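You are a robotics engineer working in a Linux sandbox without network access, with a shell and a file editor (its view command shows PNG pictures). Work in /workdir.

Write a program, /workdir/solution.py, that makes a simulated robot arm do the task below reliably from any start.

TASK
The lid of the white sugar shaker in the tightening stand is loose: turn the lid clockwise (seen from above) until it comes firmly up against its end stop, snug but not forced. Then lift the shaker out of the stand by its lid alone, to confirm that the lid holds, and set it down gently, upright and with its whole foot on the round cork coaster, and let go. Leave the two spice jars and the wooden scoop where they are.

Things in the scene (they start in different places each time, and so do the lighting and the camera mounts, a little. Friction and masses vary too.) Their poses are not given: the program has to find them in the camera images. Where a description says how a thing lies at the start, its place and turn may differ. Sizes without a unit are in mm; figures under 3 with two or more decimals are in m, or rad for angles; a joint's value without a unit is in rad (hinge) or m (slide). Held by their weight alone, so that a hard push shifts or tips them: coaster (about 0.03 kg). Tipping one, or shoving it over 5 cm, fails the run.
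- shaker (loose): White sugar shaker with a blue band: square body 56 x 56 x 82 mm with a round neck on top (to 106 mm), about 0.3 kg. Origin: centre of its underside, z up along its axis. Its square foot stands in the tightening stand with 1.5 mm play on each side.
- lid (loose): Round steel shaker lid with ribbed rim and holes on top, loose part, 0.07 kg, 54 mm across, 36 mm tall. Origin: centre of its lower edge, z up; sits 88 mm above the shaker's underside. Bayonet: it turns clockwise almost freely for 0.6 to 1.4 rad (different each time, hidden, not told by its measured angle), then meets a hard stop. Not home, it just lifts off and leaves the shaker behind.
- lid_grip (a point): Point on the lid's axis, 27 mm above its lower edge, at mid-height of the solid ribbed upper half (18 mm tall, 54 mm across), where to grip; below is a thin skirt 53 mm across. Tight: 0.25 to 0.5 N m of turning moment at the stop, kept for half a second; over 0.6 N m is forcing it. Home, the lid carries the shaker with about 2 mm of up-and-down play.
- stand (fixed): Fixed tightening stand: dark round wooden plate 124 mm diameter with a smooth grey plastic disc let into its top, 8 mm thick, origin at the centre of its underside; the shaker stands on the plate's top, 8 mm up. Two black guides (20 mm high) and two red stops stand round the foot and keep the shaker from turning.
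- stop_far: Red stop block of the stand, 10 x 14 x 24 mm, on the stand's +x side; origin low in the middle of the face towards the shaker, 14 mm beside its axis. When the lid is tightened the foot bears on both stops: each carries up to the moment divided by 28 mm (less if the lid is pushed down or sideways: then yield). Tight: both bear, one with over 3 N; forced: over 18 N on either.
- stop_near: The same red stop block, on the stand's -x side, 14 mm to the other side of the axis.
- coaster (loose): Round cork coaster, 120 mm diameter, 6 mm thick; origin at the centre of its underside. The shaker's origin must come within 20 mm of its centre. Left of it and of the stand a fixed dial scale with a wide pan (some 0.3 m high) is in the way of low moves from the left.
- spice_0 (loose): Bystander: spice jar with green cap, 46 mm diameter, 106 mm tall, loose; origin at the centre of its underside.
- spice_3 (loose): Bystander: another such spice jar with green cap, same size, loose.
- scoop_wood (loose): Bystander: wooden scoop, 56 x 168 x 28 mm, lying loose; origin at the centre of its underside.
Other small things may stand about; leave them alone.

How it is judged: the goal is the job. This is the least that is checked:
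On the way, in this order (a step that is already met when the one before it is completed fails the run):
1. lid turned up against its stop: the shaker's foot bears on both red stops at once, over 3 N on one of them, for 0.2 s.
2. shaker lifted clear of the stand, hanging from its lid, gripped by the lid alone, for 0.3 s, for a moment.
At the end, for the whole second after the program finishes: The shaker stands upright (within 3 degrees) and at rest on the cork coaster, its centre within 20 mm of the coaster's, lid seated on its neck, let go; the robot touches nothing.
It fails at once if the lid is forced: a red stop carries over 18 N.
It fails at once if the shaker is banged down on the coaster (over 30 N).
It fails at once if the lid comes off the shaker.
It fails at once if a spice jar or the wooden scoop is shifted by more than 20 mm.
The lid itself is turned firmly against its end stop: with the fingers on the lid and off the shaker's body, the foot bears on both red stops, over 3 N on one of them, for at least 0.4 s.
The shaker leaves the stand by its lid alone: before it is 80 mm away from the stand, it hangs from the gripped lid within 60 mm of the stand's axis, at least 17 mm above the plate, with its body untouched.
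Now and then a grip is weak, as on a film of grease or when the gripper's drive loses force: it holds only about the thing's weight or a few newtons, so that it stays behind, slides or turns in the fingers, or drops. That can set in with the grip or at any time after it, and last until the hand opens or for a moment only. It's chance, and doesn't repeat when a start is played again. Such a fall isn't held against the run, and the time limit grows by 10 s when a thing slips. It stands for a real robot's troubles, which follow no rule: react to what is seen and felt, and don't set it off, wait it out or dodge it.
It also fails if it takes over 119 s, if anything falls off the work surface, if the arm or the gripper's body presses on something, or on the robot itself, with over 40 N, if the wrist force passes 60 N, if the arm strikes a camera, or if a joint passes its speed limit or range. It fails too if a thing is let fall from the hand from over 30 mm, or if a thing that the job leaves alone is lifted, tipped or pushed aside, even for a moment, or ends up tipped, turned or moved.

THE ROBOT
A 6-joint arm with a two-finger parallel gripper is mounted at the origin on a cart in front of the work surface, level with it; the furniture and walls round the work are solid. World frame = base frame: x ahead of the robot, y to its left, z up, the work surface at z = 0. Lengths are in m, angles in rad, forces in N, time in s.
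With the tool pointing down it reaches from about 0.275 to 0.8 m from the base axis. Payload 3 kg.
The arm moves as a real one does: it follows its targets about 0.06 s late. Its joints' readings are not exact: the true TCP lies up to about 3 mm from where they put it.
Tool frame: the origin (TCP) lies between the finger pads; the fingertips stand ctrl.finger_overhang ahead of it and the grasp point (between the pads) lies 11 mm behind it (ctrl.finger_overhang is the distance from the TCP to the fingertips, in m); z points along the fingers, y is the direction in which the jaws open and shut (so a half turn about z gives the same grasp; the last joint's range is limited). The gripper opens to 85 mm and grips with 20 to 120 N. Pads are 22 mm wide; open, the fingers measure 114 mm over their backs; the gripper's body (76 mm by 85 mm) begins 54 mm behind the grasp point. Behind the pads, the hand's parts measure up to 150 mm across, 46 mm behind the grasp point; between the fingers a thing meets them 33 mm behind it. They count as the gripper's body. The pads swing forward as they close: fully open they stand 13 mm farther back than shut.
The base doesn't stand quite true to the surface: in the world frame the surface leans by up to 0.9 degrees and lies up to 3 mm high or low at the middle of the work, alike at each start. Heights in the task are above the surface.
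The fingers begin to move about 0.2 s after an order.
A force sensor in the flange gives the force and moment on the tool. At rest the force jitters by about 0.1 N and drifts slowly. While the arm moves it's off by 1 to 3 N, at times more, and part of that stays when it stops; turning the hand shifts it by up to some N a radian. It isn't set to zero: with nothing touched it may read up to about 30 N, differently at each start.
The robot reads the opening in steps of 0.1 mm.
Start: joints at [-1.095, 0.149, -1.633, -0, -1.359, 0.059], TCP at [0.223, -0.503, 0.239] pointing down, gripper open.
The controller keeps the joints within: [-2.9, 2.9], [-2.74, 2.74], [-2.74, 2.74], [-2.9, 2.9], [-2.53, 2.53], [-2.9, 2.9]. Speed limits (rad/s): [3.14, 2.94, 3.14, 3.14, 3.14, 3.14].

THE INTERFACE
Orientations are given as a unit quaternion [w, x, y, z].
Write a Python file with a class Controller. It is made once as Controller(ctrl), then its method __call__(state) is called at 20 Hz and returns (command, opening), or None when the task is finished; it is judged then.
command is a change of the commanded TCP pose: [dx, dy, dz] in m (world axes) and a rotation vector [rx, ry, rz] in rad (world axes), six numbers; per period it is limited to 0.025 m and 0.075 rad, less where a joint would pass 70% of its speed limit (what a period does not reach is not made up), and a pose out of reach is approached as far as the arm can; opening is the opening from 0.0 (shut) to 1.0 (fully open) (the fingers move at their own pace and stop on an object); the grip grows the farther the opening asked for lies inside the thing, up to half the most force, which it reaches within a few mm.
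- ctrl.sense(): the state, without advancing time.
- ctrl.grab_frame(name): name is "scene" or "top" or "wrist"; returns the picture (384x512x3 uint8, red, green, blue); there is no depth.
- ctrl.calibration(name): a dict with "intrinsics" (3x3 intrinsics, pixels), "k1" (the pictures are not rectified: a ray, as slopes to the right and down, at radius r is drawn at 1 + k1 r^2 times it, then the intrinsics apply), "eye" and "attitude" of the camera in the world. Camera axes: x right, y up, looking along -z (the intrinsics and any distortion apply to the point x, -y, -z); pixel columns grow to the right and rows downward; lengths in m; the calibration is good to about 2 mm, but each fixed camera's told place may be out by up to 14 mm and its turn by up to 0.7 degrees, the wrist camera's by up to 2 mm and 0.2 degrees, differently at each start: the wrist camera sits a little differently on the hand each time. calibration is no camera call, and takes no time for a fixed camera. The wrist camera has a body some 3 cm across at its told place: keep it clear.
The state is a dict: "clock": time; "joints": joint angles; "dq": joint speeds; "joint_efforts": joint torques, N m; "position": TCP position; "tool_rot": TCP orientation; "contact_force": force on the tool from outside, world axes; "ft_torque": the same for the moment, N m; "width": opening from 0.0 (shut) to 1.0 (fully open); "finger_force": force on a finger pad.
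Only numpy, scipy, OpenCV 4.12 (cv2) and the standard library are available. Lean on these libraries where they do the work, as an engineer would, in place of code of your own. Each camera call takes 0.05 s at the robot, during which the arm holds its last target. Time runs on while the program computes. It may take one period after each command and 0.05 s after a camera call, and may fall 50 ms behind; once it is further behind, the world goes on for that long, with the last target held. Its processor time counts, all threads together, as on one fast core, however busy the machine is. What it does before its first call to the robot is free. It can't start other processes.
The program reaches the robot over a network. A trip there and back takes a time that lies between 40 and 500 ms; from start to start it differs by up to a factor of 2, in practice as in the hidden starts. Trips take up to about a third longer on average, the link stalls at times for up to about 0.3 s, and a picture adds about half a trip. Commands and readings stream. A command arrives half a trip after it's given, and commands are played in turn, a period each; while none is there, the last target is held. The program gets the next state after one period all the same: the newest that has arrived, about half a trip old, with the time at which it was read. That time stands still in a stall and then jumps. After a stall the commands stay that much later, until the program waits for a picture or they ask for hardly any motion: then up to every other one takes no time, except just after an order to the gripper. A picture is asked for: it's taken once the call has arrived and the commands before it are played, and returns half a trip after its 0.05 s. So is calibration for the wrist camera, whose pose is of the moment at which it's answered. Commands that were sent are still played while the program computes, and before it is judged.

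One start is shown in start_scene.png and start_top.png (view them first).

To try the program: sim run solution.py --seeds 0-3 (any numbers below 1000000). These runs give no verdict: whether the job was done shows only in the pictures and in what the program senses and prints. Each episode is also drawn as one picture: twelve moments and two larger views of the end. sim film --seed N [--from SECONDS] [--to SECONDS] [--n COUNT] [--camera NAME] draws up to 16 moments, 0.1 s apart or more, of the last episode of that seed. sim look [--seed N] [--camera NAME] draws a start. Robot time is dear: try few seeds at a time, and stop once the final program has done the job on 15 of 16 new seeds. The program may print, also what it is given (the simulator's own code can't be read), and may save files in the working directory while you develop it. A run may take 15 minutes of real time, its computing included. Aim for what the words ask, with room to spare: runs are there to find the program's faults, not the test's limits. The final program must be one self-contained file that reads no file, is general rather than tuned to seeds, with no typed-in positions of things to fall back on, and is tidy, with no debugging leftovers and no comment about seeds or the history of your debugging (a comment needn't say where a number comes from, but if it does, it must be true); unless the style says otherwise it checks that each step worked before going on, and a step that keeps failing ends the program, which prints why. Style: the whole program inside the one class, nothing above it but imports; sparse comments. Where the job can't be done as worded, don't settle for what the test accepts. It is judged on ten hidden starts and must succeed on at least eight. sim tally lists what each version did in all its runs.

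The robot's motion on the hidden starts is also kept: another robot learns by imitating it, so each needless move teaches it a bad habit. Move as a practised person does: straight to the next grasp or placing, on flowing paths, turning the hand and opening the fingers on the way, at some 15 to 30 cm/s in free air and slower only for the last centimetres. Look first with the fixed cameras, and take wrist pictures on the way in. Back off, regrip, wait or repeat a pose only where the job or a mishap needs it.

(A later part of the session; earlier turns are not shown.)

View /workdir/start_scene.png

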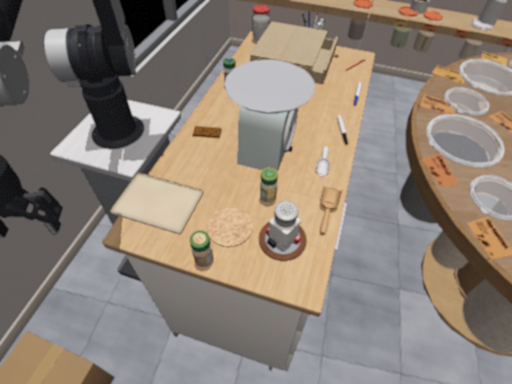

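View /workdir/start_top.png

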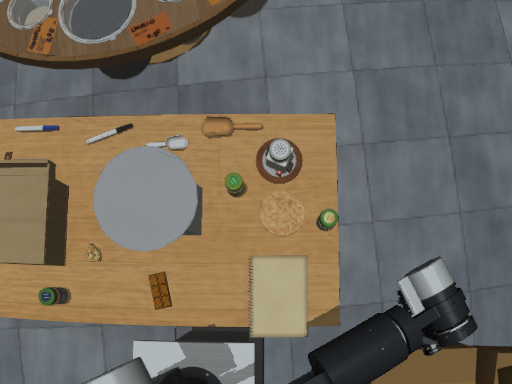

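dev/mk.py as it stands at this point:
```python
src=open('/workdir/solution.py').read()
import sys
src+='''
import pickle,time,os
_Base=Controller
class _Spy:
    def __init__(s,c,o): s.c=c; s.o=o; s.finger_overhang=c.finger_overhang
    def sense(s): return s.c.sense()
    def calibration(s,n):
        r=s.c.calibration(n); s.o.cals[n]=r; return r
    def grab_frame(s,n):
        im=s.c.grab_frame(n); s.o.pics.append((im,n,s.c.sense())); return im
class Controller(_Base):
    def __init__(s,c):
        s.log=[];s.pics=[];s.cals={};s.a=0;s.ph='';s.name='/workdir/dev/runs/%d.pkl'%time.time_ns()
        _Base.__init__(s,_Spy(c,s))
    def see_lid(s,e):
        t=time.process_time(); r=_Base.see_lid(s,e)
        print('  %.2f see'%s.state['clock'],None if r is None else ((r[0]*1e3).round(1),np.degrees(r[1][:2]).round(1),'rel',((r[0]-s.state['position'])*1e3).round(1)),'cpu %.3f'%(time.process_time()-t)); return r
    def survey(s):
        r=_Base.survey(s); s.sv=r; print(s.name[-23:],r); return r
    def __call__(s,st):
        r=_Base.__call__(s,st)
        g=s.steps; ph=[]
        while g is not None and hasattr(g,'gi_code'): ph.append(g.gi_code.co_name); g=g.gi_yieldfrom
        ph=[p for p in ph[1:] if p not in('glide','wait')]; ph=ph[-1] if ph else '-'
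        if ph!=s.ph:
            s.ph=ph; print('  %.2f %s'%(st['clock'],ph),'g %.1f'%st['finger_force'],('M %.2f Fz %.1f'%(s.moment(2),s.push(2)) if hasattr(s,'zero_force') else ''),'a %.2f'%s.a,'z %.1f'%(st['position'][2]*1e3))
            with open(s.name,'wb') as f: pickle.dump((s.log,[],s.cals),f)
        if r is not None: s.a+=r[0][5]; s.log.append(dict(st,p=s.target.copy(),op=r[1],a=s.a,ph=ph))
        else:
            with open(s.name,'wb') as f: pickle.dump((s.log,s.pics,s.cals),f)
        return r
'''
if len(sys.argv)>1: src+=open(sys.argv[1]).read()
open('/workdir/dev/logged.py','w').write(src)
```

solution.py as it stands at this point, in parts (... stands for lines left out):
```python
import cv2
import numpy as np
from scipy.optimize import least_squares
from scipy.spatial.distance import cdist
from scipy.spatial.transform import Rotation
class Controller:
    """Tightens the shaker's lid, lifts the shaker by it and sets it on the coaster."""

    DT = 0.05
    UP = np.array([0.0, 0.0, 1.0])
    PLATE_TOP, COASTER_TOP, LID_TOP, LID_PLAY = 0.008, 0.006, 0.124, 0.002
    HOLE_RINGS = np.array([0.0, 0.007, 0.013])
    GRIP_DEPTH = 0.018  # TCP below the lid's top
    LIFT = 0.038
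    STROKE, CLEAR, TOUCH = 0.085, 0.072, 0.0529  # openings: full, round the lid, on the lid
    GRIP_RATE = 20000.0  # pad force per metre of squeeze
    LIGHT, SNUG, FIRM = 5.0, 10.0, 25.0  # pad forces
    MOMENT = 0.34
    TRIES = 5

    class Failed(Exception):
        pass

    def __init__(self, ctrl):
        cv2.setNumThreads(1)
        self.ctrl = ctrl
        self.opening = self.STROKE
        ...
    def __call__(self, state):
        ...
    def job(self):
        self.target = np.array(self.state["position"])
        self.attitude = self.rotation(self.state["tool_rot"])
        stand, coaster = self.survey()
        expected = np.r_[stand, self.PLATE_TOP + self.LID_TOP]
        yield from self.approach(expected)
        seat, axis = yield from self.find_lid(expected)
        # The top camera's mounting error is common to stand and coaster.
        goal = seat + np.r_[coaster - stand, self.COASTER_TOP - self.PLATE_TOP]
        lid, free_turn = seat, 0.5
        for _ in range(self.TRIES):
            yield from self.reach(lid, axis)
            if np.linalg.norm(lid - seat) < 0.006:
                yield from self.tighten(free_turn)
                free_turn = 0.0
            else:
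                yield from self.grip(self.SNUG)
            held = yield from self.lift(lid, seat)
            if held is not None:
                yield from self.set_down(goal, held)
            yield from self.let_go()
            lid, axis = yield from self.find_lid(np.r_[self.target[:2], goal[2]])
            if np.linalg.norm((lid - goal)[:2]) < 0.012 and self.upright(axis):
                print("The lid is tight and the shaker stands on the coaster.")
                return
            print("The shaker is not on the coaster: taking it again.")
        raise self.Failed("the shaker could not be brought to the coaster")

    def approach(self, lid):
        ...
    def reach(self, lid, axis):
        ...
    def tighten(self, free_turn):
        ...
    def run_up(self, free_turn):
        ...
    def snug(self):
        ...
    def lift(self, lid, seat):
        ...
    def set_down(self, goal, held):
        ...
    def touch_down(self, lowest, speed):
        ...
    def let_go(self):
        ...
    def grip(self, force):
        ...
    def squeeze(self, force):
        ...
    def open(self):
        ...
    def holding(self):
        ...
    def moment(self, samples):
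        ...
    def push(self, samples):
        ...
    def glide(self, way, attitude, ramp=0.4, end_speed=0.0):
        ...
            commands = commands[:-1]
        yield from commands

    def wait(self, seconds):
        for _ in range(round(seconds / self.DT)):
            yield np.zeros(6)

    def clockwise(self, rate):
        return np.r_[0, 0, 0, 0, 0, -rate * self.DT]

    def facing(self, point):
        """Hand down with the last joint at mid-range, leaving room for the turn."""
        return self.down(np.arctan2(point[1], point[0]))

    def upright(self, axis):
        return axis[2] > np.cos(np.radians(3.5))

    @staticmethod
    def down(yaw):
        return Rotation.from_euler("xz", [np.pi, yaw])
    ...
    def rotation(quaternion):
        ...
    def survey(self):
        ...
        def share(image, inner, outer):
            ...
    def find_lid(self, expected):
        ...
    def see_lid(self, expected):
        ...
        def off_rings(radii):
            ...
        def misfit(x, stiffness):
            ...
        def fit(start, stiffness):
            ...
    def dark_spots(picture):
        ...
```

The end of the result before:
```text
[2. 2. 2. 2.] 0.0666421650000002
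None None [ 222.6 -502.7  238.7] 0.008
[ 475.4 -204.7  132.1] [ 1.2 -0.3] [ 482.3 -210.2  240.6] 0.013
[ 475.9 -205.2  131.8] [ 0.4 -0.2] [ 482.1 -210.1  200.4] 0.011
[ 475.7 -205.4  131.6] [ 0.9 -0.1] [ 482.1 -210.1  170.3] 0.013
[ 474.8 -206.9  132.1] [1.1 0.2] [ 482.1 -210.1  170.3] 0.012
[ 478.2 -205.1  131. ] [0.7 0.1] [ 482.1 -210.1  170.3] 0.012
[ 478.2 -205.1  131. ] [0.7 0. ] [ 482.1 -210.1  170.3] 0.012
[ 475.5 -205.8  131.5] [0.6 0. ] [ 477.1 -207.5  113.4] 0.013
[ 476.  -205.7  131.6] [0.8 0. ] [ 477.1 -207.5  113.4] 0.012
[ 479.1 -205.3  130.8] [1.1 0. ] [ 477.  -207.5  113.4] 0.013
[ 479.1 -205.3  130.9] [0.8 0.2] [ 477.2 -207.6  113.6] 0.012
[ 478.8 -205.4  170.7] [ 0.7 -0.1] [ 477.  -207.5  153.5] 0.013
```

```bash
cd /workdir; python3 dev/mk.py; sim run dev/logged.py --seeds 1-3
```

```text
seed 1: ran (18.27 s, 0.07 s of it while the program computed)
  peaks (forces smoothed over 0.04 s; joint_speed as a share of its limit): {'wrist_N': 12.97, 'joint_speed': 0.25}
  printed:
    1799215011834242466.pkl (array([ 0.608, -0.194]), array([ 0.448, -0.112]))
      0.00 approach g 0.0  a 0.00 z 238.7
      3.12 see (array([ 618.2, -206.7,  129.4]), array([0.8, 0.1]), 'rel', array([ 41.4,  12.3, -63.3])) cpu 0.016
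      2.74 reach g 0.0  a 0.85 z 195.7
      4.37 grip g 0.0  a 0.83 z 118.2
      5.07 run_up g 5.9 M -0.00 Fz 4.8 a 0.83 z 112.0
      7.78 snug g 6.1 M 0.11 Fz 8.1 a -0.49 z 112.0
      11.28 lift g 11.9 M 0.16 Fz 11.4 a -0.45 z 111.8
      12.39 see (array([ 619.7, -207.3,  166.3]), array([ 0.1, -0.3]), 'rel', array([ 1.7, -0.4, 16.8])) cpu 0.017
      12.49 set_down g 26.1 M 0.04 Fz -4.2 a -0.45 z 149.5
      14.39 touch_down g 15.1 M 0.05 Fz -4.4 a -0.45 z 122.1
      15.34 open g 15.4 M 0.06 Fz -1.5 a -0.45 z 113.7
      15.79 let_go g 0.0 M 0.05 Fz 2.6 a -0.45 z 111.7
      16.88 see (array([ 461.1, -123.6,  129.4]), array([0.6, 0.7]), 'rel', array([  5.4,   0.6, -50.1])) cpu 0.015
    The lid is tight and the shaker stands on the coaster.
      16.48 - g 0.0 M 0.05 Fz -0.1 a -0.45 z 154.5
seed 2: ran (19.14 s, 0.07 s of it while the program computed)
  peaks (forces smoothed over 0.04 s; joint_speed as a share of its limit): {'wrist_N': 8.35, 'joint_speed': 0.25}
  printed:
    1799215011761851254.pkl (array([ 0.446, -0.206]), array([ 0.626, -0.204]))
      0.00 approach g 0.0  a 0.00 z 238.8
      2.88 see (array([ 431.6, -204.8,  130.4]), array([ 0.8, -0.1]), 'rel', array([ 10.1,  32.8, -62. ])) cpu 0.022
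      2.41 reach g 0.0  a 0.72 z 201.0
      4.11 grip g 0.0  a 0.71 z 124.6
      4.92 run_up g 4.9 M -0.00 Fz 2.5 a 0.71 z 112.8
      6.73 snug g 6.1 M 0.21 Fz 3.0 a -0.25 z 112.8
      11.22 lift g 16.7 M 0.17 Fz 6.5 a -0.19 z 112.9
      12.48 see (array([ 431.7, -206.9,  170.3]), array([ 0.3, -1. ]), 'rel', array([ 0.3, -1.5, 19.2])) cpu 0.019
      12.57 set_down g 30.6 M 0.02 Fz -4.3 a -0.19 z 151.1
      14.42 touch_down g 22.4 M 0.02 Fz -4.3 a -0.19 z 125.2
      15.88 open g 22.5 M 0.01 Fz -1.3 a -0.19 z 109.7
      16.43 let_go g 0.0 M 0.03 Fz 2.3 a -0.19 z 107.7
      17.71 see (array([ 612.8, -202.2,  126.5]), array([0.9, 0.3]), 'rel', array([  1.4,  -0.6, -50.5])) cpu 0.019
    The lid is tight and the shaker stands on the coaster.
      17.13 - g 0.0 M 0.02 Fz -1.5 a -0.19 z 119.8
seed 3: ran (31.43 s, 0.07 s of it while the program computed)
  peaks (forces smoothed over 0.04 s; joint_speed as a share of its limit): {'wrist_N': 7.54, 'joint_speed': 0.36}
  printed:
    1799215011780921627.pkl (array([ 0.426, -0.226]), array([ 0.594, -0.256]))
      0.00 approach g 0.0  a 0.00 z 238.7
      2.58 see (array([ 424.5, -209.7,  131.3]), array([1. , 0.1]), 'rel', array([ 21.7,  48.5, -62.6])) cpu 0.016
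      2.22 reach g 0.0  a 0.67 z 197.6
      3.91 grip g 0.0  a 0.70 z 118.5
      6.55 run_up g 5.4 M 0.02 Fz 3.0 a 0.70 z 113.8
      9.29 snug g 5.5 M 0.17 Fz 5.8 a -0.65 z 113.8
    The lid did not come tight: gripping it again.
      13.16 open g 1.7 M 0.09 Fz -0.3 a -0.75 z 113.3
      13.66 tighten g 0.0 M 0.07 Fz -0.8 a -0.75 z 113.2
      15.25 grip g 0.0 M 0.01 Fz -0.2 a 0.70 z 113.8
      17.30 run_up g 5.8 M 0.01 Fz -0.4 a 0.70 z 114.5
      17.86 snug g 5.5 M 0.21 Fz -0.5 a 0.49 z 114.5
      24.01 lift g 4.8 M 0.17 Fz 0.5 a 0.43 z 113.7
      25.15 see (array([ 423.8, -209. ,  171.3]), array([0.8, 0.2]), 'rel', array([-0.8,  1.2, 18.9])) cpu 0.019
      25.25 set_down g 15.8 M 0.00 Fz -4.4 a 0.43 z 152.4
      27.10 touch_down g 4.8 M 0.00 Fz -4.3 a 0.43 z 122.5
      28.40 open g 5.1 M 0.01 Fz -1.6 a 0.43 z 111.2
      28.89 let_go g 0.0 M -0.00 Fz 0.5 a 0.43 z 109.2
      30.02 see (array([ 593. , -238.9,  128.6]), array([ 0.6, -0.1]), 'rel', array([ -0.6,   1.7, -50.5])) cpu 0.014
    The lid is tight and the shaker stands on the coaster.
      29.62 - g 0.0 M 0.00 Fz -0.1 a 0.43 z 152.1
seed 1 drawn, picture: /workdir/pics/film_7_1.png
seed 2 drawn, picture: /workdir/pics/film_7_2.png
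seed 3 drawn, picture: /workdir/pics/film_7_3.png
3 run
```

```bash
cd /workdir; python3 dev/plot.py dev/runs/1799215011834242466.pkl 3.5; mv dev/plot.png dev/a.png; python3 dev/plot.py dev/runs/1799215011761851254.pkl 3.5; mv dev/plot.png dev/b.png; python3 dev/plot.py dev/runs/1799215011780921627.pkl 3.5; mv dev/plot.png dev/c.png
```

View /workdir/dev/a.png

View /workdir/dev/b.png

View /workdir/dev/c.png

View /workdir/pics/film_7_2.png

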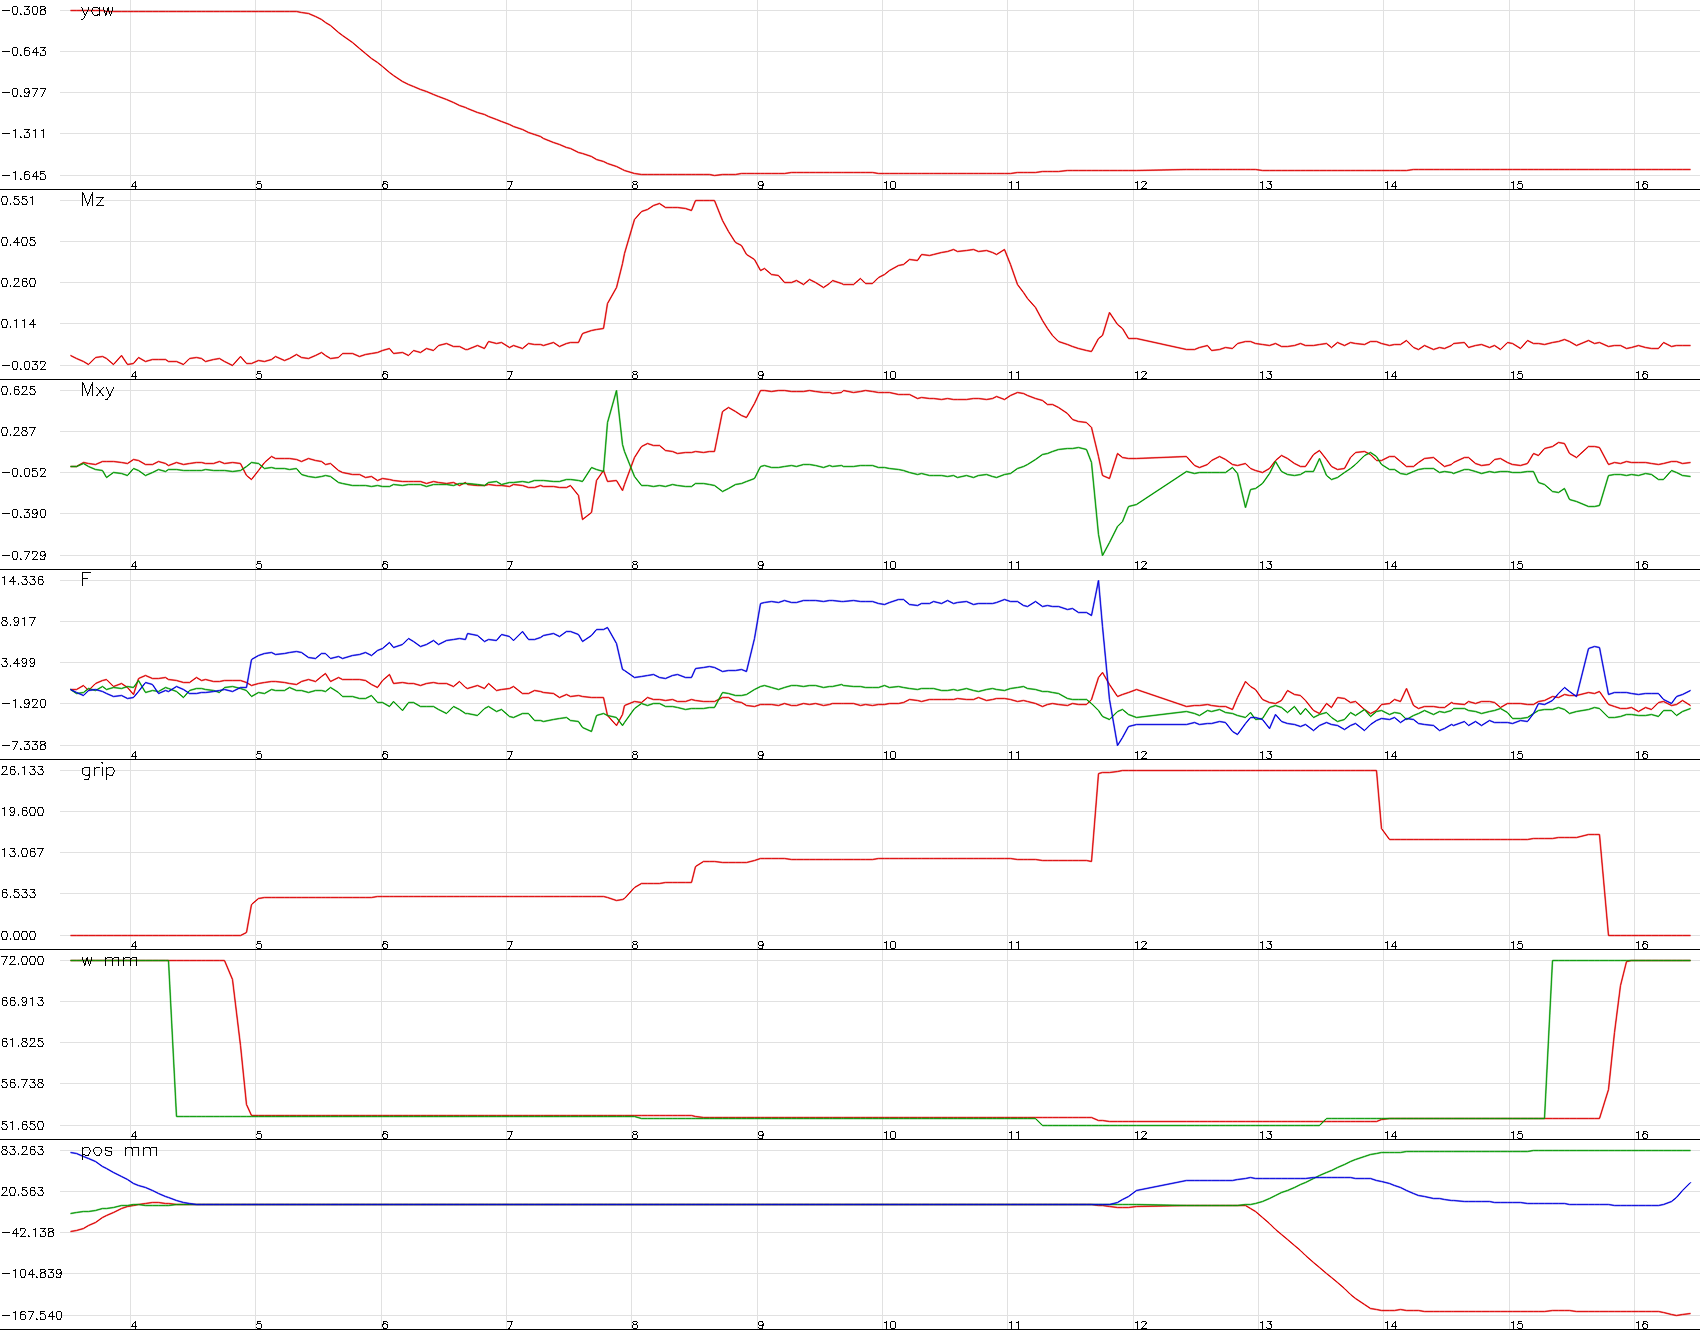

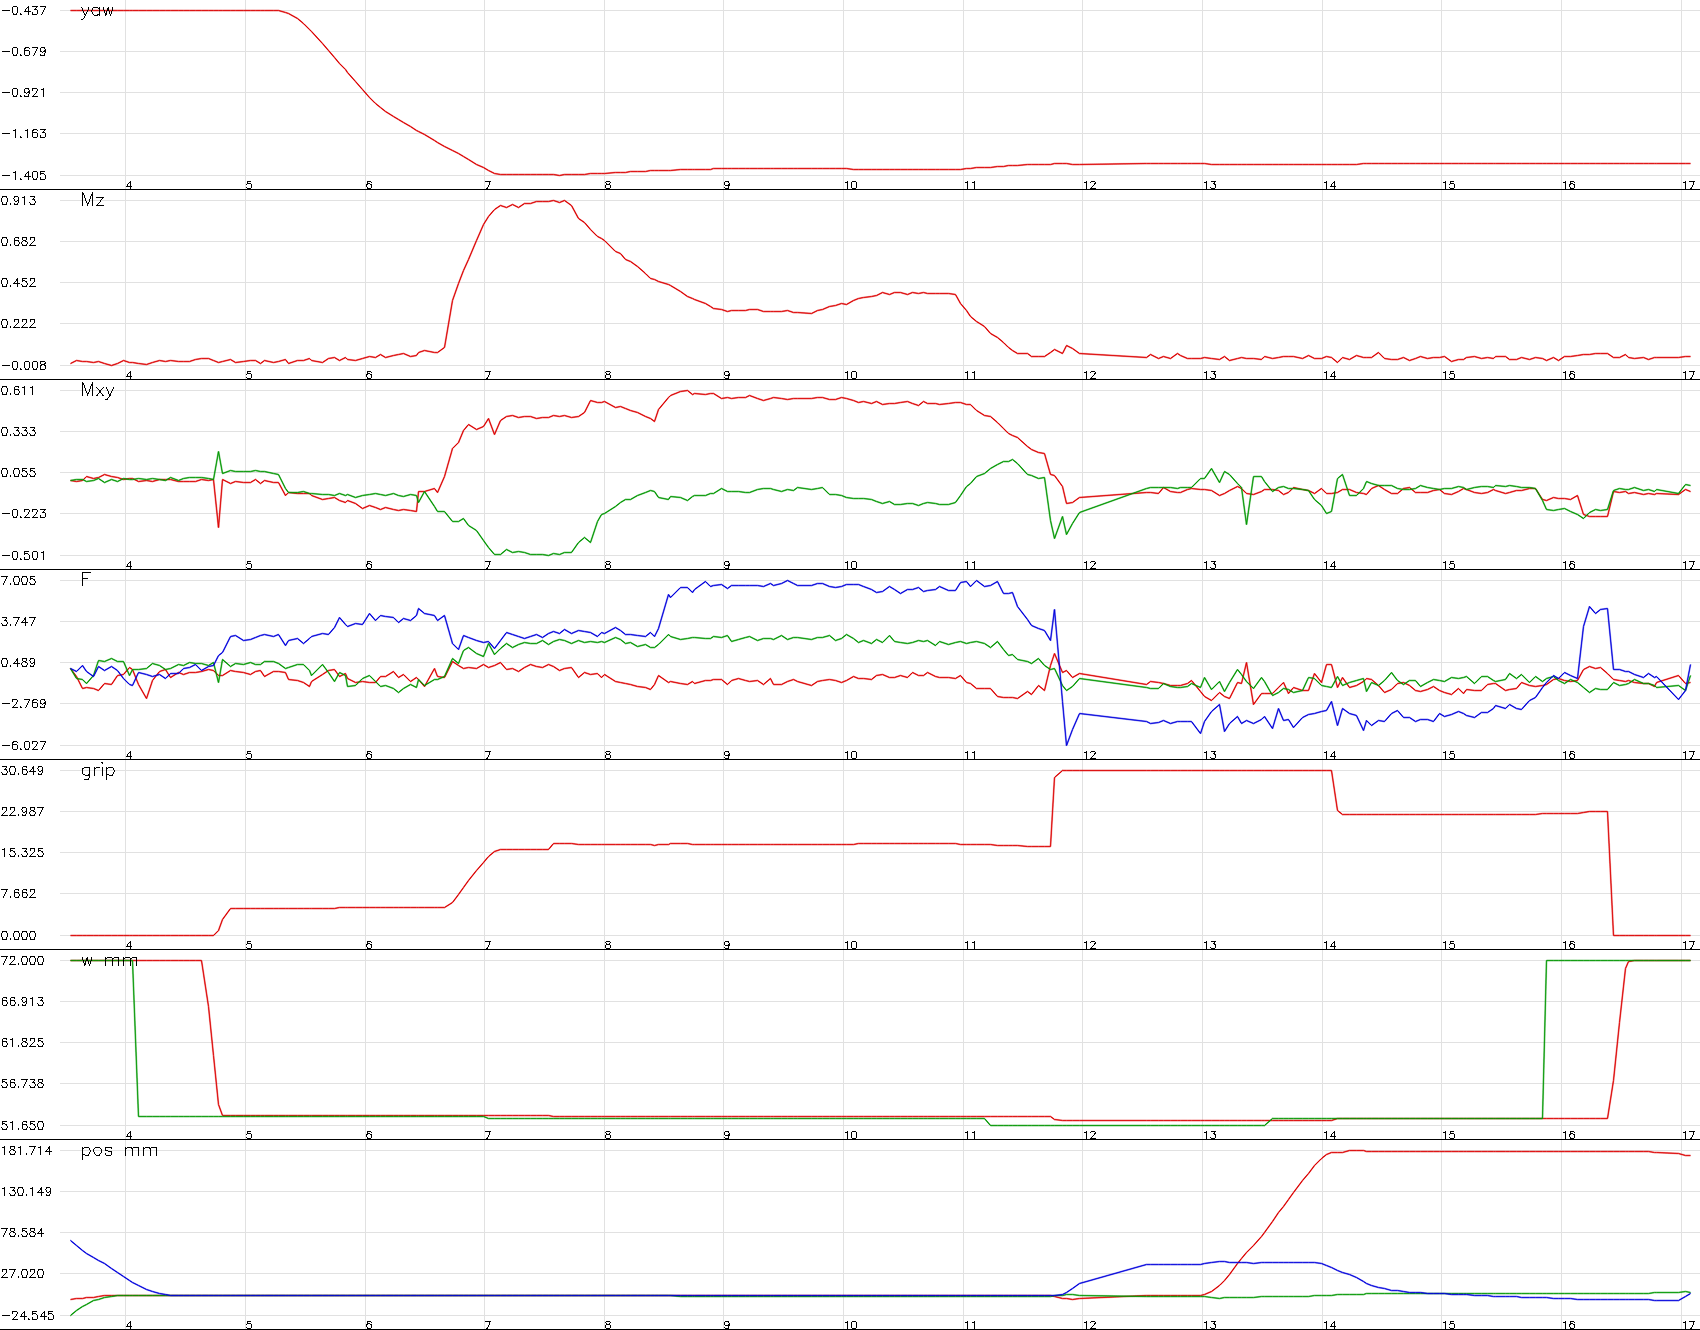

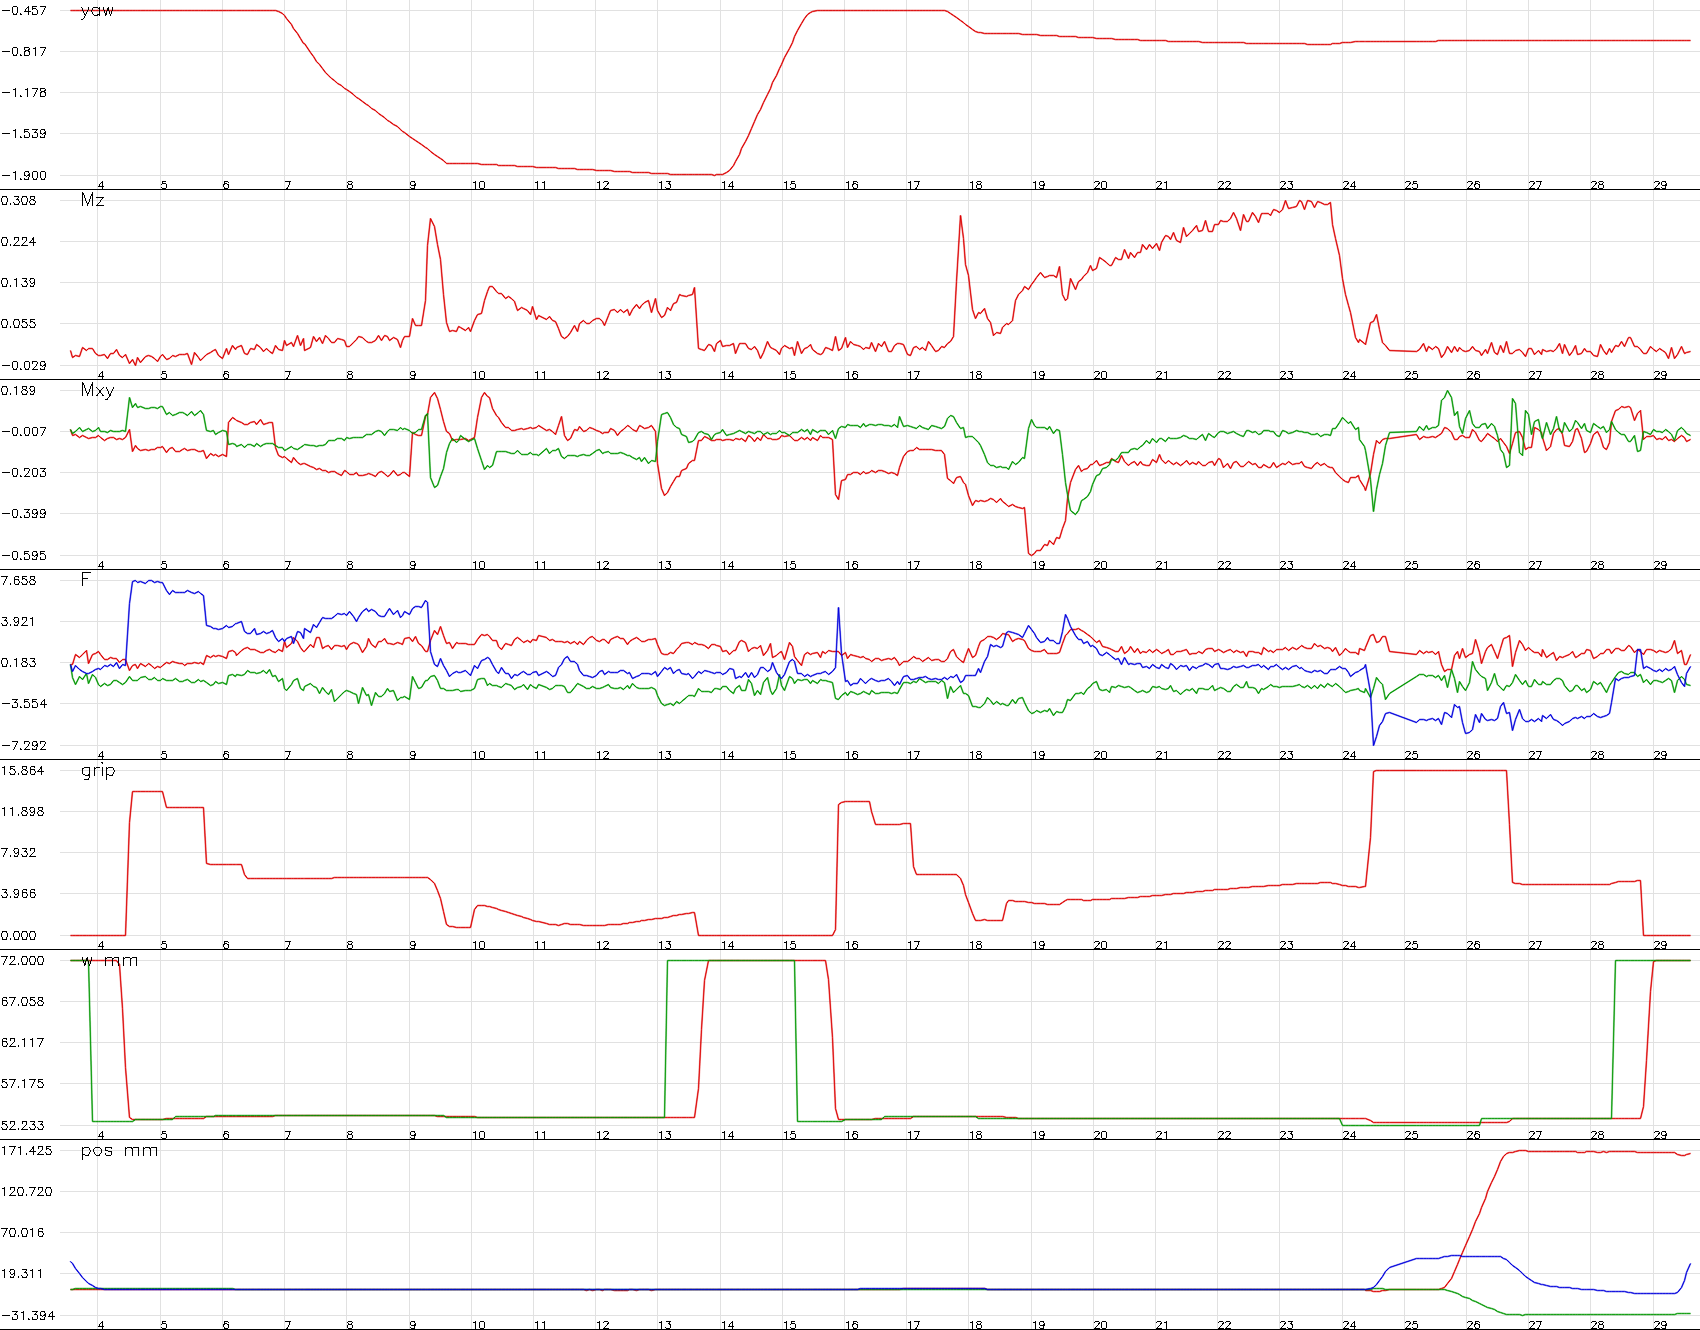

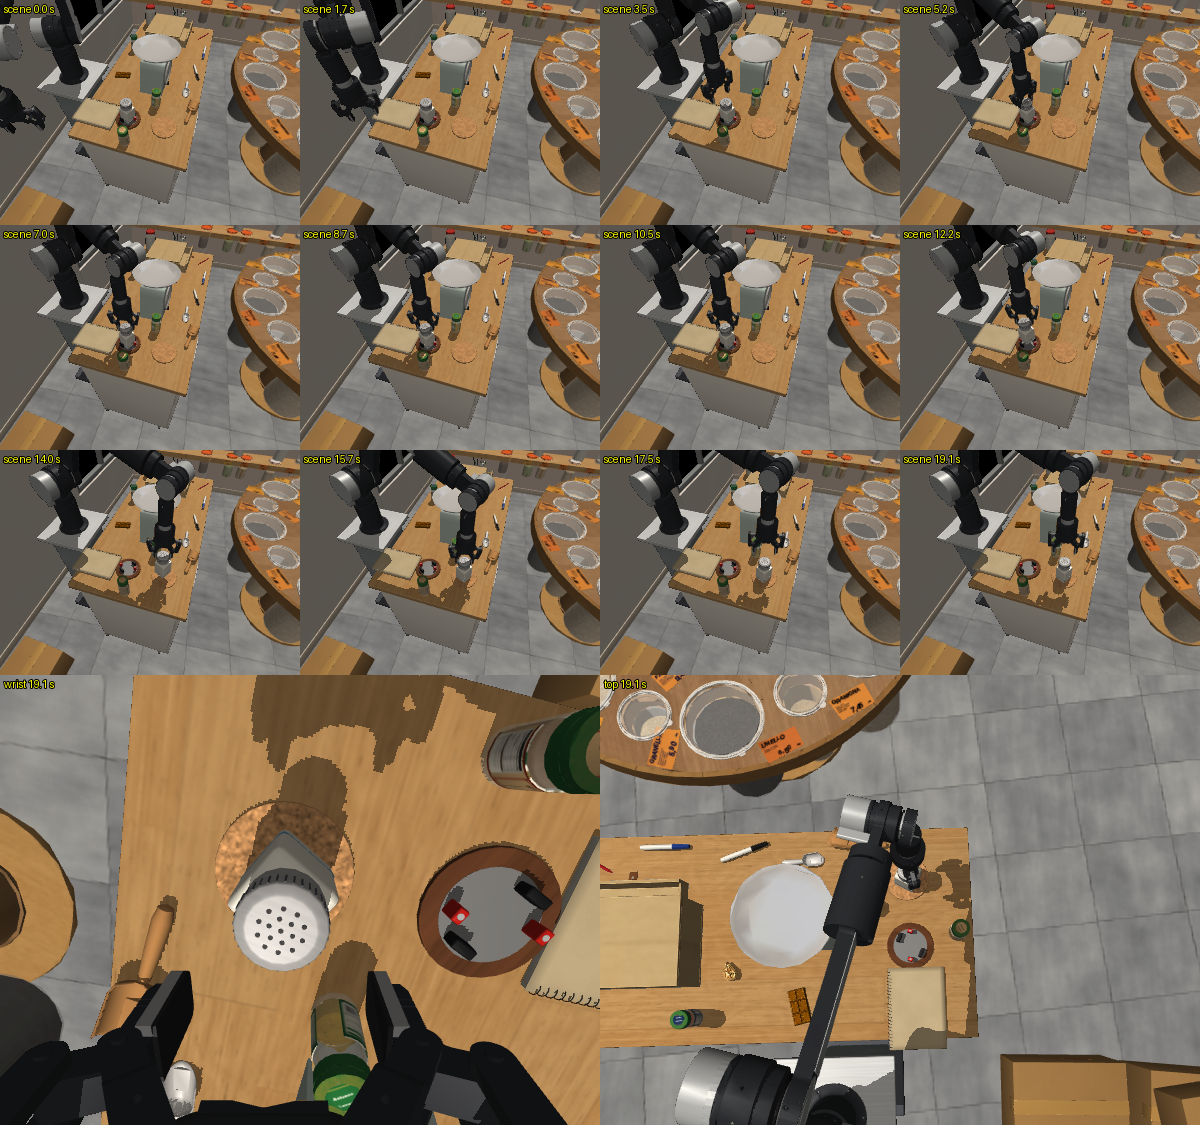

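```bash
cd /workdir; python3 - <<'E'
s=open('solution.py').read()
a=s.index("    STROKE, CLEAR"); b=s.index("    class Failed")
s=s[:a]+'''    STROKE, CLEAR = 0.085, 0.072
    LOOSE, SNUG, FIRM = 0.0534, 0.0524, 0.0516  # openings on the lid
    MOMENT, STOP_STIFFNESS = 0.37, 16.0
    FULL_TURN, SHORT_TURN = 1.9, 0.6
    TRIES = 5

'''+s[b:]
a=s.index("        lid, free_turn = seat"); b=s.index("    # Motion")
s=s[:a]+'''        lid, turn = seat, self.FULL_TURN
        for _ in range(self.TRIES):
            yield from self.reach(lid, axis, turn)
            if np.linalg.norm(lid - seat) < 0.006:
                yield from self.tighten(turn)
            else:
                yield from self.run_up(self.SHORT_TURN, 0.0)
            turn = self.SHORT_TURN
            held = yield from self.lift(max(seat[2] + self.LIFT - lid[2], 0.02))
            if held is not None:
                yield from self.set_down(goal, held, seat[2] + self.LIFT)
            lid, axis = yield from self.let_go(seat[2])
            if np.linalg.norm((lid - goal)[:2]) < 0.012 and self.upright(axis):
                print("The lid is tight and the shaker stands on the coaster.")
                return
            print("The shaker is not on the coaster: taking it again.")
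        raise self.Failed("the shaker could not be brought to the coaster")

    def approach(self, lid):
        """Stop short of the lid for a picture, with the last joint at mid-range."""
        way = (lid - self.target) * [1, 1, 0]
        view = lid - 0.04 * way / np.linalg.norm(way) + self.VIEW * self.UP
        self.opening = self.CLEAR
        yield from self.glide([(view, 0.28)], self.down(np.arctan2(lid[1], lid[0])), ramp=0.6)

    def reach(self, lid, axis, turn):
        attitude = self.room_to_turn(turn)
        if self.upright(axis):
            axis = self.UP
        else:
            attitude = Rotation.align_vectors(axis, self.UP)[0] * attitude
        way = [(lid + 0.022 * axis, 0.15), (lid - 0.008 * axis, 0.1),
               (lid - self.GRIP_DEPTH * axis, 0.05)]
        yield from self.glide(way, attitude)

    def tighten(self, turn):
        free_turn = 0.5 if turn == self.FULL_TURN else 0.0
        for attempt in range(self.TRIES):
            at_stop = yield from self.run_up(turn, free_turn, 0.0001 * min(attempt, 2))
            if at_stop and (yield from self.snug()):
                return
            print("The lid turns in the fingers: gripping it again.")
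            turn, free_turn = self.FULL_TURN, 0.0
            yield from self.open()
            yield from self.glide([(self.target, 0.1)],
                                  self.room_to_turn(self.SHORT_TURN if at_stop else turn))
        raise self.Failed("the lid keeps slipping or finds no stop")

    def run_up(self, turn, free_turn, closer=0.0):
        """Turn to the stop with fingers so loose that they slip rather than force the lid."""
        self.opening = self.LOOSE - closer
        yield from self.wait(0.3)
        self.zero_force = self.reading("contact_force", 4)
        turned, rate = 0.0, 0.0
        while turned < turn and self.state["joints"][5] < 2.4:
            self.zero_moment = np.median([s["ft_torque"][2] for s in self.history[-18:-5]])
            if turned > 0.05 and self.moment(2) > 0.09:
                return True
            rate += np.clip((0.8 if turned < free_turn else 0.4) - rate, -0.1, 0.15)
            turned += rate * self.DT
            yield self.clockwise(rate * self.DT)
        return False

    def snug(self):
        """Build up the moment, keep it, then take the strain off for the lift."""
        self.opening = self.SNUG
        yield from self.wait(0.55)
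        turned, since = 0.0, None
        for _ in range(round(8 / self.DT)):
            moment, now = self.moment(2), self.state["clock"]
            if not 0.29 < moment < 0.47:
                since = None
            elif since is None:
                since = now
            elif now - since > 0.5:
                break
            if turned > 0.2:
                return False
            # Turning that was ordered but isn't in the readings yet counts as done.
            pending = (self.rotation(self.state["tool_rot"]) * self.attitude.inv()).as_rotvec()[2]
            step = (self.MOMENT - moment) / self.STOP_STIFFNESS - pending
            step = np.clip(step, -0.002 if moment > 0.47 else 0.0, 0.004)
            turned += step
            yield self.clockwise(step)
        else:
            return False
        for _ in range(round(1.0 / self.DT)):
            if self.moment(1) < 0.22:
                break
            yield self.clockwise(-0.0025 * self.fresh)
        return True

    def lift(self, rise):
        """Returns the lid's top relative to the TCP, or None if the shaker isn't hanging."""
        self.opening = self.FIRM
        self.last_held = start = self.target
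        yield from self.glide([(start + rise * self.UP, 0.1)], self.down(self.yaw()))
        seen = self.see_lid(self.target + self.GRIP_DEPTH * self.UP)
        yield from self.wait(0.1)
        if not self.holding():
            return None
        self.hanging = self.reading("contact_force", 3)
        held = seen[0] - self.state["position"] if seen else self.GRIP_DEPTH * self.UP
        if held[2] < self.GRIP_DEPTH - 0.012 or self.hanging > self.zero_force - 1.0:
            print("The shaker does not hang well from its lid: putting it back.")
            self.opening = self.SNUG
            if self.hanging < self.zero_force - 1.0:
                yield from self.touch_down(start[2], 0.012)
            return None
        return held

    def set_down(self, goal, held, height):
        rest = goal - held + self.LID_PLAY * self.UP
        way = [(np.r_[self.target[:2], height - held[2]], 0.1)] * int(
            height - held[2] > self.target[2] + 0.004)
        way += [(np.r_[rest[:2], max(self.target[2], height - held[2])], 0.2),
                (rest + 0.012 * self.UP, 0.08), (rest + 0.004 * self.UP, 0.025)]
        for command in self.glide(way, self.attitude, end_speed=0.005):
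            if not self.holding():
                return
            self.last_held = self.state["position"]
            if np.linalg.norm((self.target - rest)[:2]) < 0.005:
                self.opening = self.SNUG
                if self.reading("contact_force", 2) > self.hanging + 3.0:
                    break
            yield command
        yield from self.touch_down(rest[2] - 0.012, 0.005)

    def touch_down(self, lowest, speed):
        """Lower until the shaker's weight is off the hand, and stays off at rest."""
        borne = min(self.reading("contact_force", 10), self.hanging + 1.0) + 1.8
        while self.holding():
            if self.reading("contact_force", 2) > borne:
                yield from self.wait(0.25)
                if self.reading("contact_force", 3) > borne:
                    return
            if self.target[2] < lowest:
                raise self.Failed("nothing bears the shaker where it should stand")
            yield np.r_[0, 0, -speed * self.DT * self.fresh, 0, 0, 0]

    def let_go(self, lid_height):
        """Open, rise and see where the shaker stands."""
        yield from self.open()
        view = np.r_[self.target[:2], lid_height + self.VIEW]
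        way = [(view, 0.2)]
        if np.linalg.norm((self.last_held - view)[:2]) > 0.02:
            way.append((np.r_[self.last_held[:2], view[2]], 0.2))
        yield from self.glide(way, self.attitude)
        return (yield from self.find_lid(np.r_[self.target[:2], lid_height]))

    # Hand and force sense

    def open(self):
        self.opening = self.CLEAR
        for _ in range(round(2 / self.DT)):
            if self.state["width"] * self.STROKE > self.LOOSE + 0.002:
                return
            yield np.zeros(6)
        raise self.Failed("the hand does not open")

    def holding(self):
        return max(s["finger_force"] for s in self.history[-3:]) > 0.3

    def reading(self, name, samples):
        return np.mean([s[name][2] for s in self.history[-samples:]])

    def moment(self, samples):
        return self.reading("ft_torque", samples) - self.zero_moment

'''+s[b:]
a=s.index("    def clockwise"); b=s.index("    def upright")
s=s[:a]+'''    def clockwise(self, angle):
        return np.r_[0, 0, 0, 0, 0, -angle]

    def yaw(self):
        heading = self.attitude.apply([1, 0, 0])
        return np.arctan2(heading[1], heading[0])

    def room_to_turn(self, angle):
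        """Hand down, turned back only as far as the last joint needs for that angle."""
        return self.down(self.yaw() + max(self.state["joints"][5] + angle - 2.3, 0.0))

'''+s[b:]
s=s.replace("    LIFT = 0.038\n","    LIFT, VIEW = 0.038, 0.06\n")
open('solution.py','w').write(s)
s=open('dev/mk.py').read()
s=s.replace("s.push(2)","s.reading('contact_force',2)-s.zero_force").replace("hasattr(s,'zero_force')","hasattr(s,'zero_moment')")
s=s.replace('''        else:
            with''','''        else:
            M=np.array([l['ft_torque'][2] for l in s.log])-s.zero_moment; ph=np.array([l['ph'] for l in s.log]); T=np.array([l['clock'] for l in s.log])
            k=np.nonzero(ph=='snug')[0]
            if len(k): print('SUMMARY peakM %.2f runup-peak %.2f g %.1f  time>0.25: %.2f'%(M.max(),M[k[0]-3:k[0]+8].max(),max(l['finger_force'] for l in s.log[k[0]-3:k[0]+7]),(M>.25).sum()*.05))
            with''')
open('dev/mk.py','w').write(s)
E
python3 dev/mk.py; sim run dev/logged.py --seeds 1-4
```

```text
seed 1: ran (17.1 s, 0.06 s of it while the program computed)
  peaks (forces smoothed over 0.04 s; joint_speed as a share of its limit): {'wrist_N': 7.53, 'joint_speed': 0.25}
  printed:
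    1799215253441327906.pkl (array([ 0.608, -0.194]), array([ 0.448, -0.112]))
      0.00 approach g 0.0  a 0.00 z 238.7
      3.12 see (array([ 618.2, -206.7,  129.4]), array([0.8, 0. ]), 'rel', array([ 41.4,  12.3, -63.3])) cpu 0.015
      2.73 reach g 0.0  a 0.85 z 195.9
      4.37 run_up g 0.0  a 0.85 z 118.2
      7.78 snug g 2.4 M 0.12 Fz 1.5 a -0.64 z 111.9
      9.77 lift g 17.5 M 0.19 Fz 5.6 a -0.61 z 112.0
      10.89 see (array([ 619.3, -209.3,  166.8]), array([ 0.4, -0.4]), 'rel', array([ 1.2, -2.4, 17.1])) cpu 0.012
      11.00 set_down g 31.9 M 0.02 Fz -4.5 a -0.61 z 149.7
      12.90 touch_down g 23.3 M 0.02 Fz -4.4 a -0.61 z 121.5
      14.09 open g 23.5 M 0.02 Fz 0.1 a -0.61 z 112.7
      14.55 let_go g 0.0 M 0.01 Fz 0.5 a -0.61 z 112.3
      15.70 see (array([ 462.7, -121.6,  129.8]), array([0.7, 0.8]), 'rel', array([  6.6,   0.5, -57.9])) cpu 0.014
    The lid is tight and the shaker stands on the coaster.
      15.29 - g 0.0 M 0.02 Fz -0.2 a -0.61 z 163.8
    SUMMARY peakM 0.38 runup-peak 0.23 g 4.0  time>0.25: 1.45
seed 2: ran (16.85 s, 0.06 s of it while the program computed)
  peaks (forces smoothed over 0.04 s; joint_speed as a share of its limit): {'wrist_N': 8.47, 'joint_speed': 0.25}
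  printed:
    1799215253494814165.pkl (array([ 0.446, -0.206]), array([ 0.626, -0.204]))
      0.00 approach g 0.0  a 0.00 z 238.8
      2.87 see (array([ 431.6, -204.8,  130.4]), array([ 0.9, -0.1]), 'rel', array([ 10.1,  32.8, -62.1])) cpu 0.020
      2.40 reach g 0.0  a 0.72 z 201.0
      4.10 run_up g 0.0  a 0.72 z 124.6
      6.42 snug g 2.2 M 0.10 Fz 0.3 a -0.32 z 112.8
      8.53 lift g 18.0 M 0.25 Fz 6.5 a -0.30 z 112.8
      9.87 see (array([ 431.9, -207.7,  170.8]), array([ 0.9, -1. ]), 'rel', array([ 0.3, -2.9, 20. ])) cpu 0.018
      9.97 set_down g 33.2 M 0.01 Fz -3.3 a -0.30 z 150.9
      11.82 touch_down g 24.5 M 0.00 Fz -2.8 a -0.30 z 123.5
      13.55 open g 24.7 M 0.02 Fz -0.3 a -0.30 z 108.5
      14.11 let_go g 0.0 M 0.02 Fz 1.6 a -0.30 z 107.8
      15.42 see (array([ 612.3, -200.9,  126.4]), array([ 0.2, -0.2]), 'rel', array([  1.2,  -0.7, -63.6])) cpu 0.020
    The lid is tight and the shaker stands on the coaster.
      14.92 - g 0.0 M 0.02 Fz 0.0 a -0.30 z 151.7
    SUMMARY peakM 0.39 runup-peak 0.21 g 4.2  time>0.25: 1.15
seed 3: ran (17.23 s, 0.07 s of it while the program computed)
  peaks (forces smoothed over 0.04 s; joint_speed as a share of its limit): {'wrist_N': 12.2, 'joint_speed': 0.25}
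  printed:
    1799215253427050506.pkl (array([ 0.426, -0.226]), array([ 0.594, -0.256]))
      0.00 approach g 0.0  a 0.00 z 238.7
      2.58 see (array([ 424.5, -209.7,  131.3]), array([1. , 0.1]), 'rel', array([ 21.7,  48.5, -62.6])) cpu 0.016
      2.22 reach g 0.0  a 0.67 z 197.6
      3.91 run_up g 0.0  a 0.67 z 118.5
      6.96 snug g 3.5 M 0.12 Fz 1.2 a -0.68 z 113.7
      9.20 lift g 11.3 M 0.22 Fz 8.1 a -0.68 z 113.8
      10.32 see (array([ 424.6, -210.4,  169.7]), array([0.6, 0.2]), 'rel', array([ 0.2, -0.3, 18. ])) cpu 0.017
      10.42 set_down g 27.9 M -0.01 Fz -4.8 a -0.68 z 151.7
      12.27 touch_down g 15.6 M -0.01 Fz -4.4 a -0.68 z 124.3
      14.12 open g 15.8 M -0.00 Fz -0.9 a -0.68 z 110.6
      14.62 let_go g 0.0 M -0.00 Fz -0.5 a -0.68 z 110.1
      15.83 see (array([ 592.8, -240. ,  127.9]), array([0.9, 0.5]), 'rel', array([  0.7,  -0.4, -63.2])) cpu 0.016
    The lid is tight and the shaker stands on the coaster.
      15.43 - g 0.0 M -0.01 Fz -0.4 a -0.68 z 166.2
    SUMMARY peakM 0.37 runup-peak 0.17 g 3.8  time>0.25: 1.05
seed 4: ran (16.67 s, 0.07 s of it while the program computed)
  peaks (forces smoothed over 0.04 s; joint_speed as a share of its limit): {'wrist_N': 8.11, 'joint_speed': 0.25}
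  printed:
    1799215253445430129.pkl (array([ 0.6  , -0.282]), array([ 0.452, -0.222]))
      0.00 approach g 0.0  a 0.00 z 238.7
      3.12 see (array([ 615. , -280.8,  127.5]), array([2.1, 0.1]), 'rel', array([ 49.5,  21.3, -65.1])) cpu 0.014
      2.66 reach g 0.0  a 0.71 z 197.6
      4.47 run_up g 0.0  a 0.71 z 136.3
      6.88 snug g 2.5 M 0.11 Fz 0.5 a -0.37 z 109.9
      9.12 lift g 16.8 M 0.23 Fz 5.5 a -0.35 z 110.0
      10.36 see (array([ 615.3, -281.8,  165.4]), array([ 0.6, -0.4]), 'rel', array([ 0.4, -0.8, 17.6])) cpu 0.016
      10.45 set_down g 32.2 M 0.01 Fz -3.3 a -0.35 z 147.8
      12.25 touch_down g 22.9 M 0.01 Fz -3.8 a -0.35 z 122.3
      13.46 open g 23.1 M 0.00 Fz -0.1 a -0.35 z 110.4
      14.01 let_go g 0.0 M 0.01 Fz 0.4 a -0.35 z 109.9
      15.23 see (array([ 467.8, -220.2,  127.9]), array([1. , 0.2]), 'rel', array([  2. ,  -0.3, -58. ])) cpu 0.016
    The lid is tight and the shaker stands on the coaster.
      14.76 - g 0.0 M 0.01 Fz -0.3 a -0.35 z 148.4
    SUMMARY peakM 0.40 runup-peak 0.24 g 4.4  time>0.25: 1.20
seed 1 drawn, picture: /workdir/pics/film_11_1.png
seed 2 drawn, picture: /workdir/pics/film_11_2.png
seed 3 drawn, picture: /workdir/pics/film_11_3.png
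seed 4 drawn, picture: /workdir/pics/film_11_4.png
4 run
```

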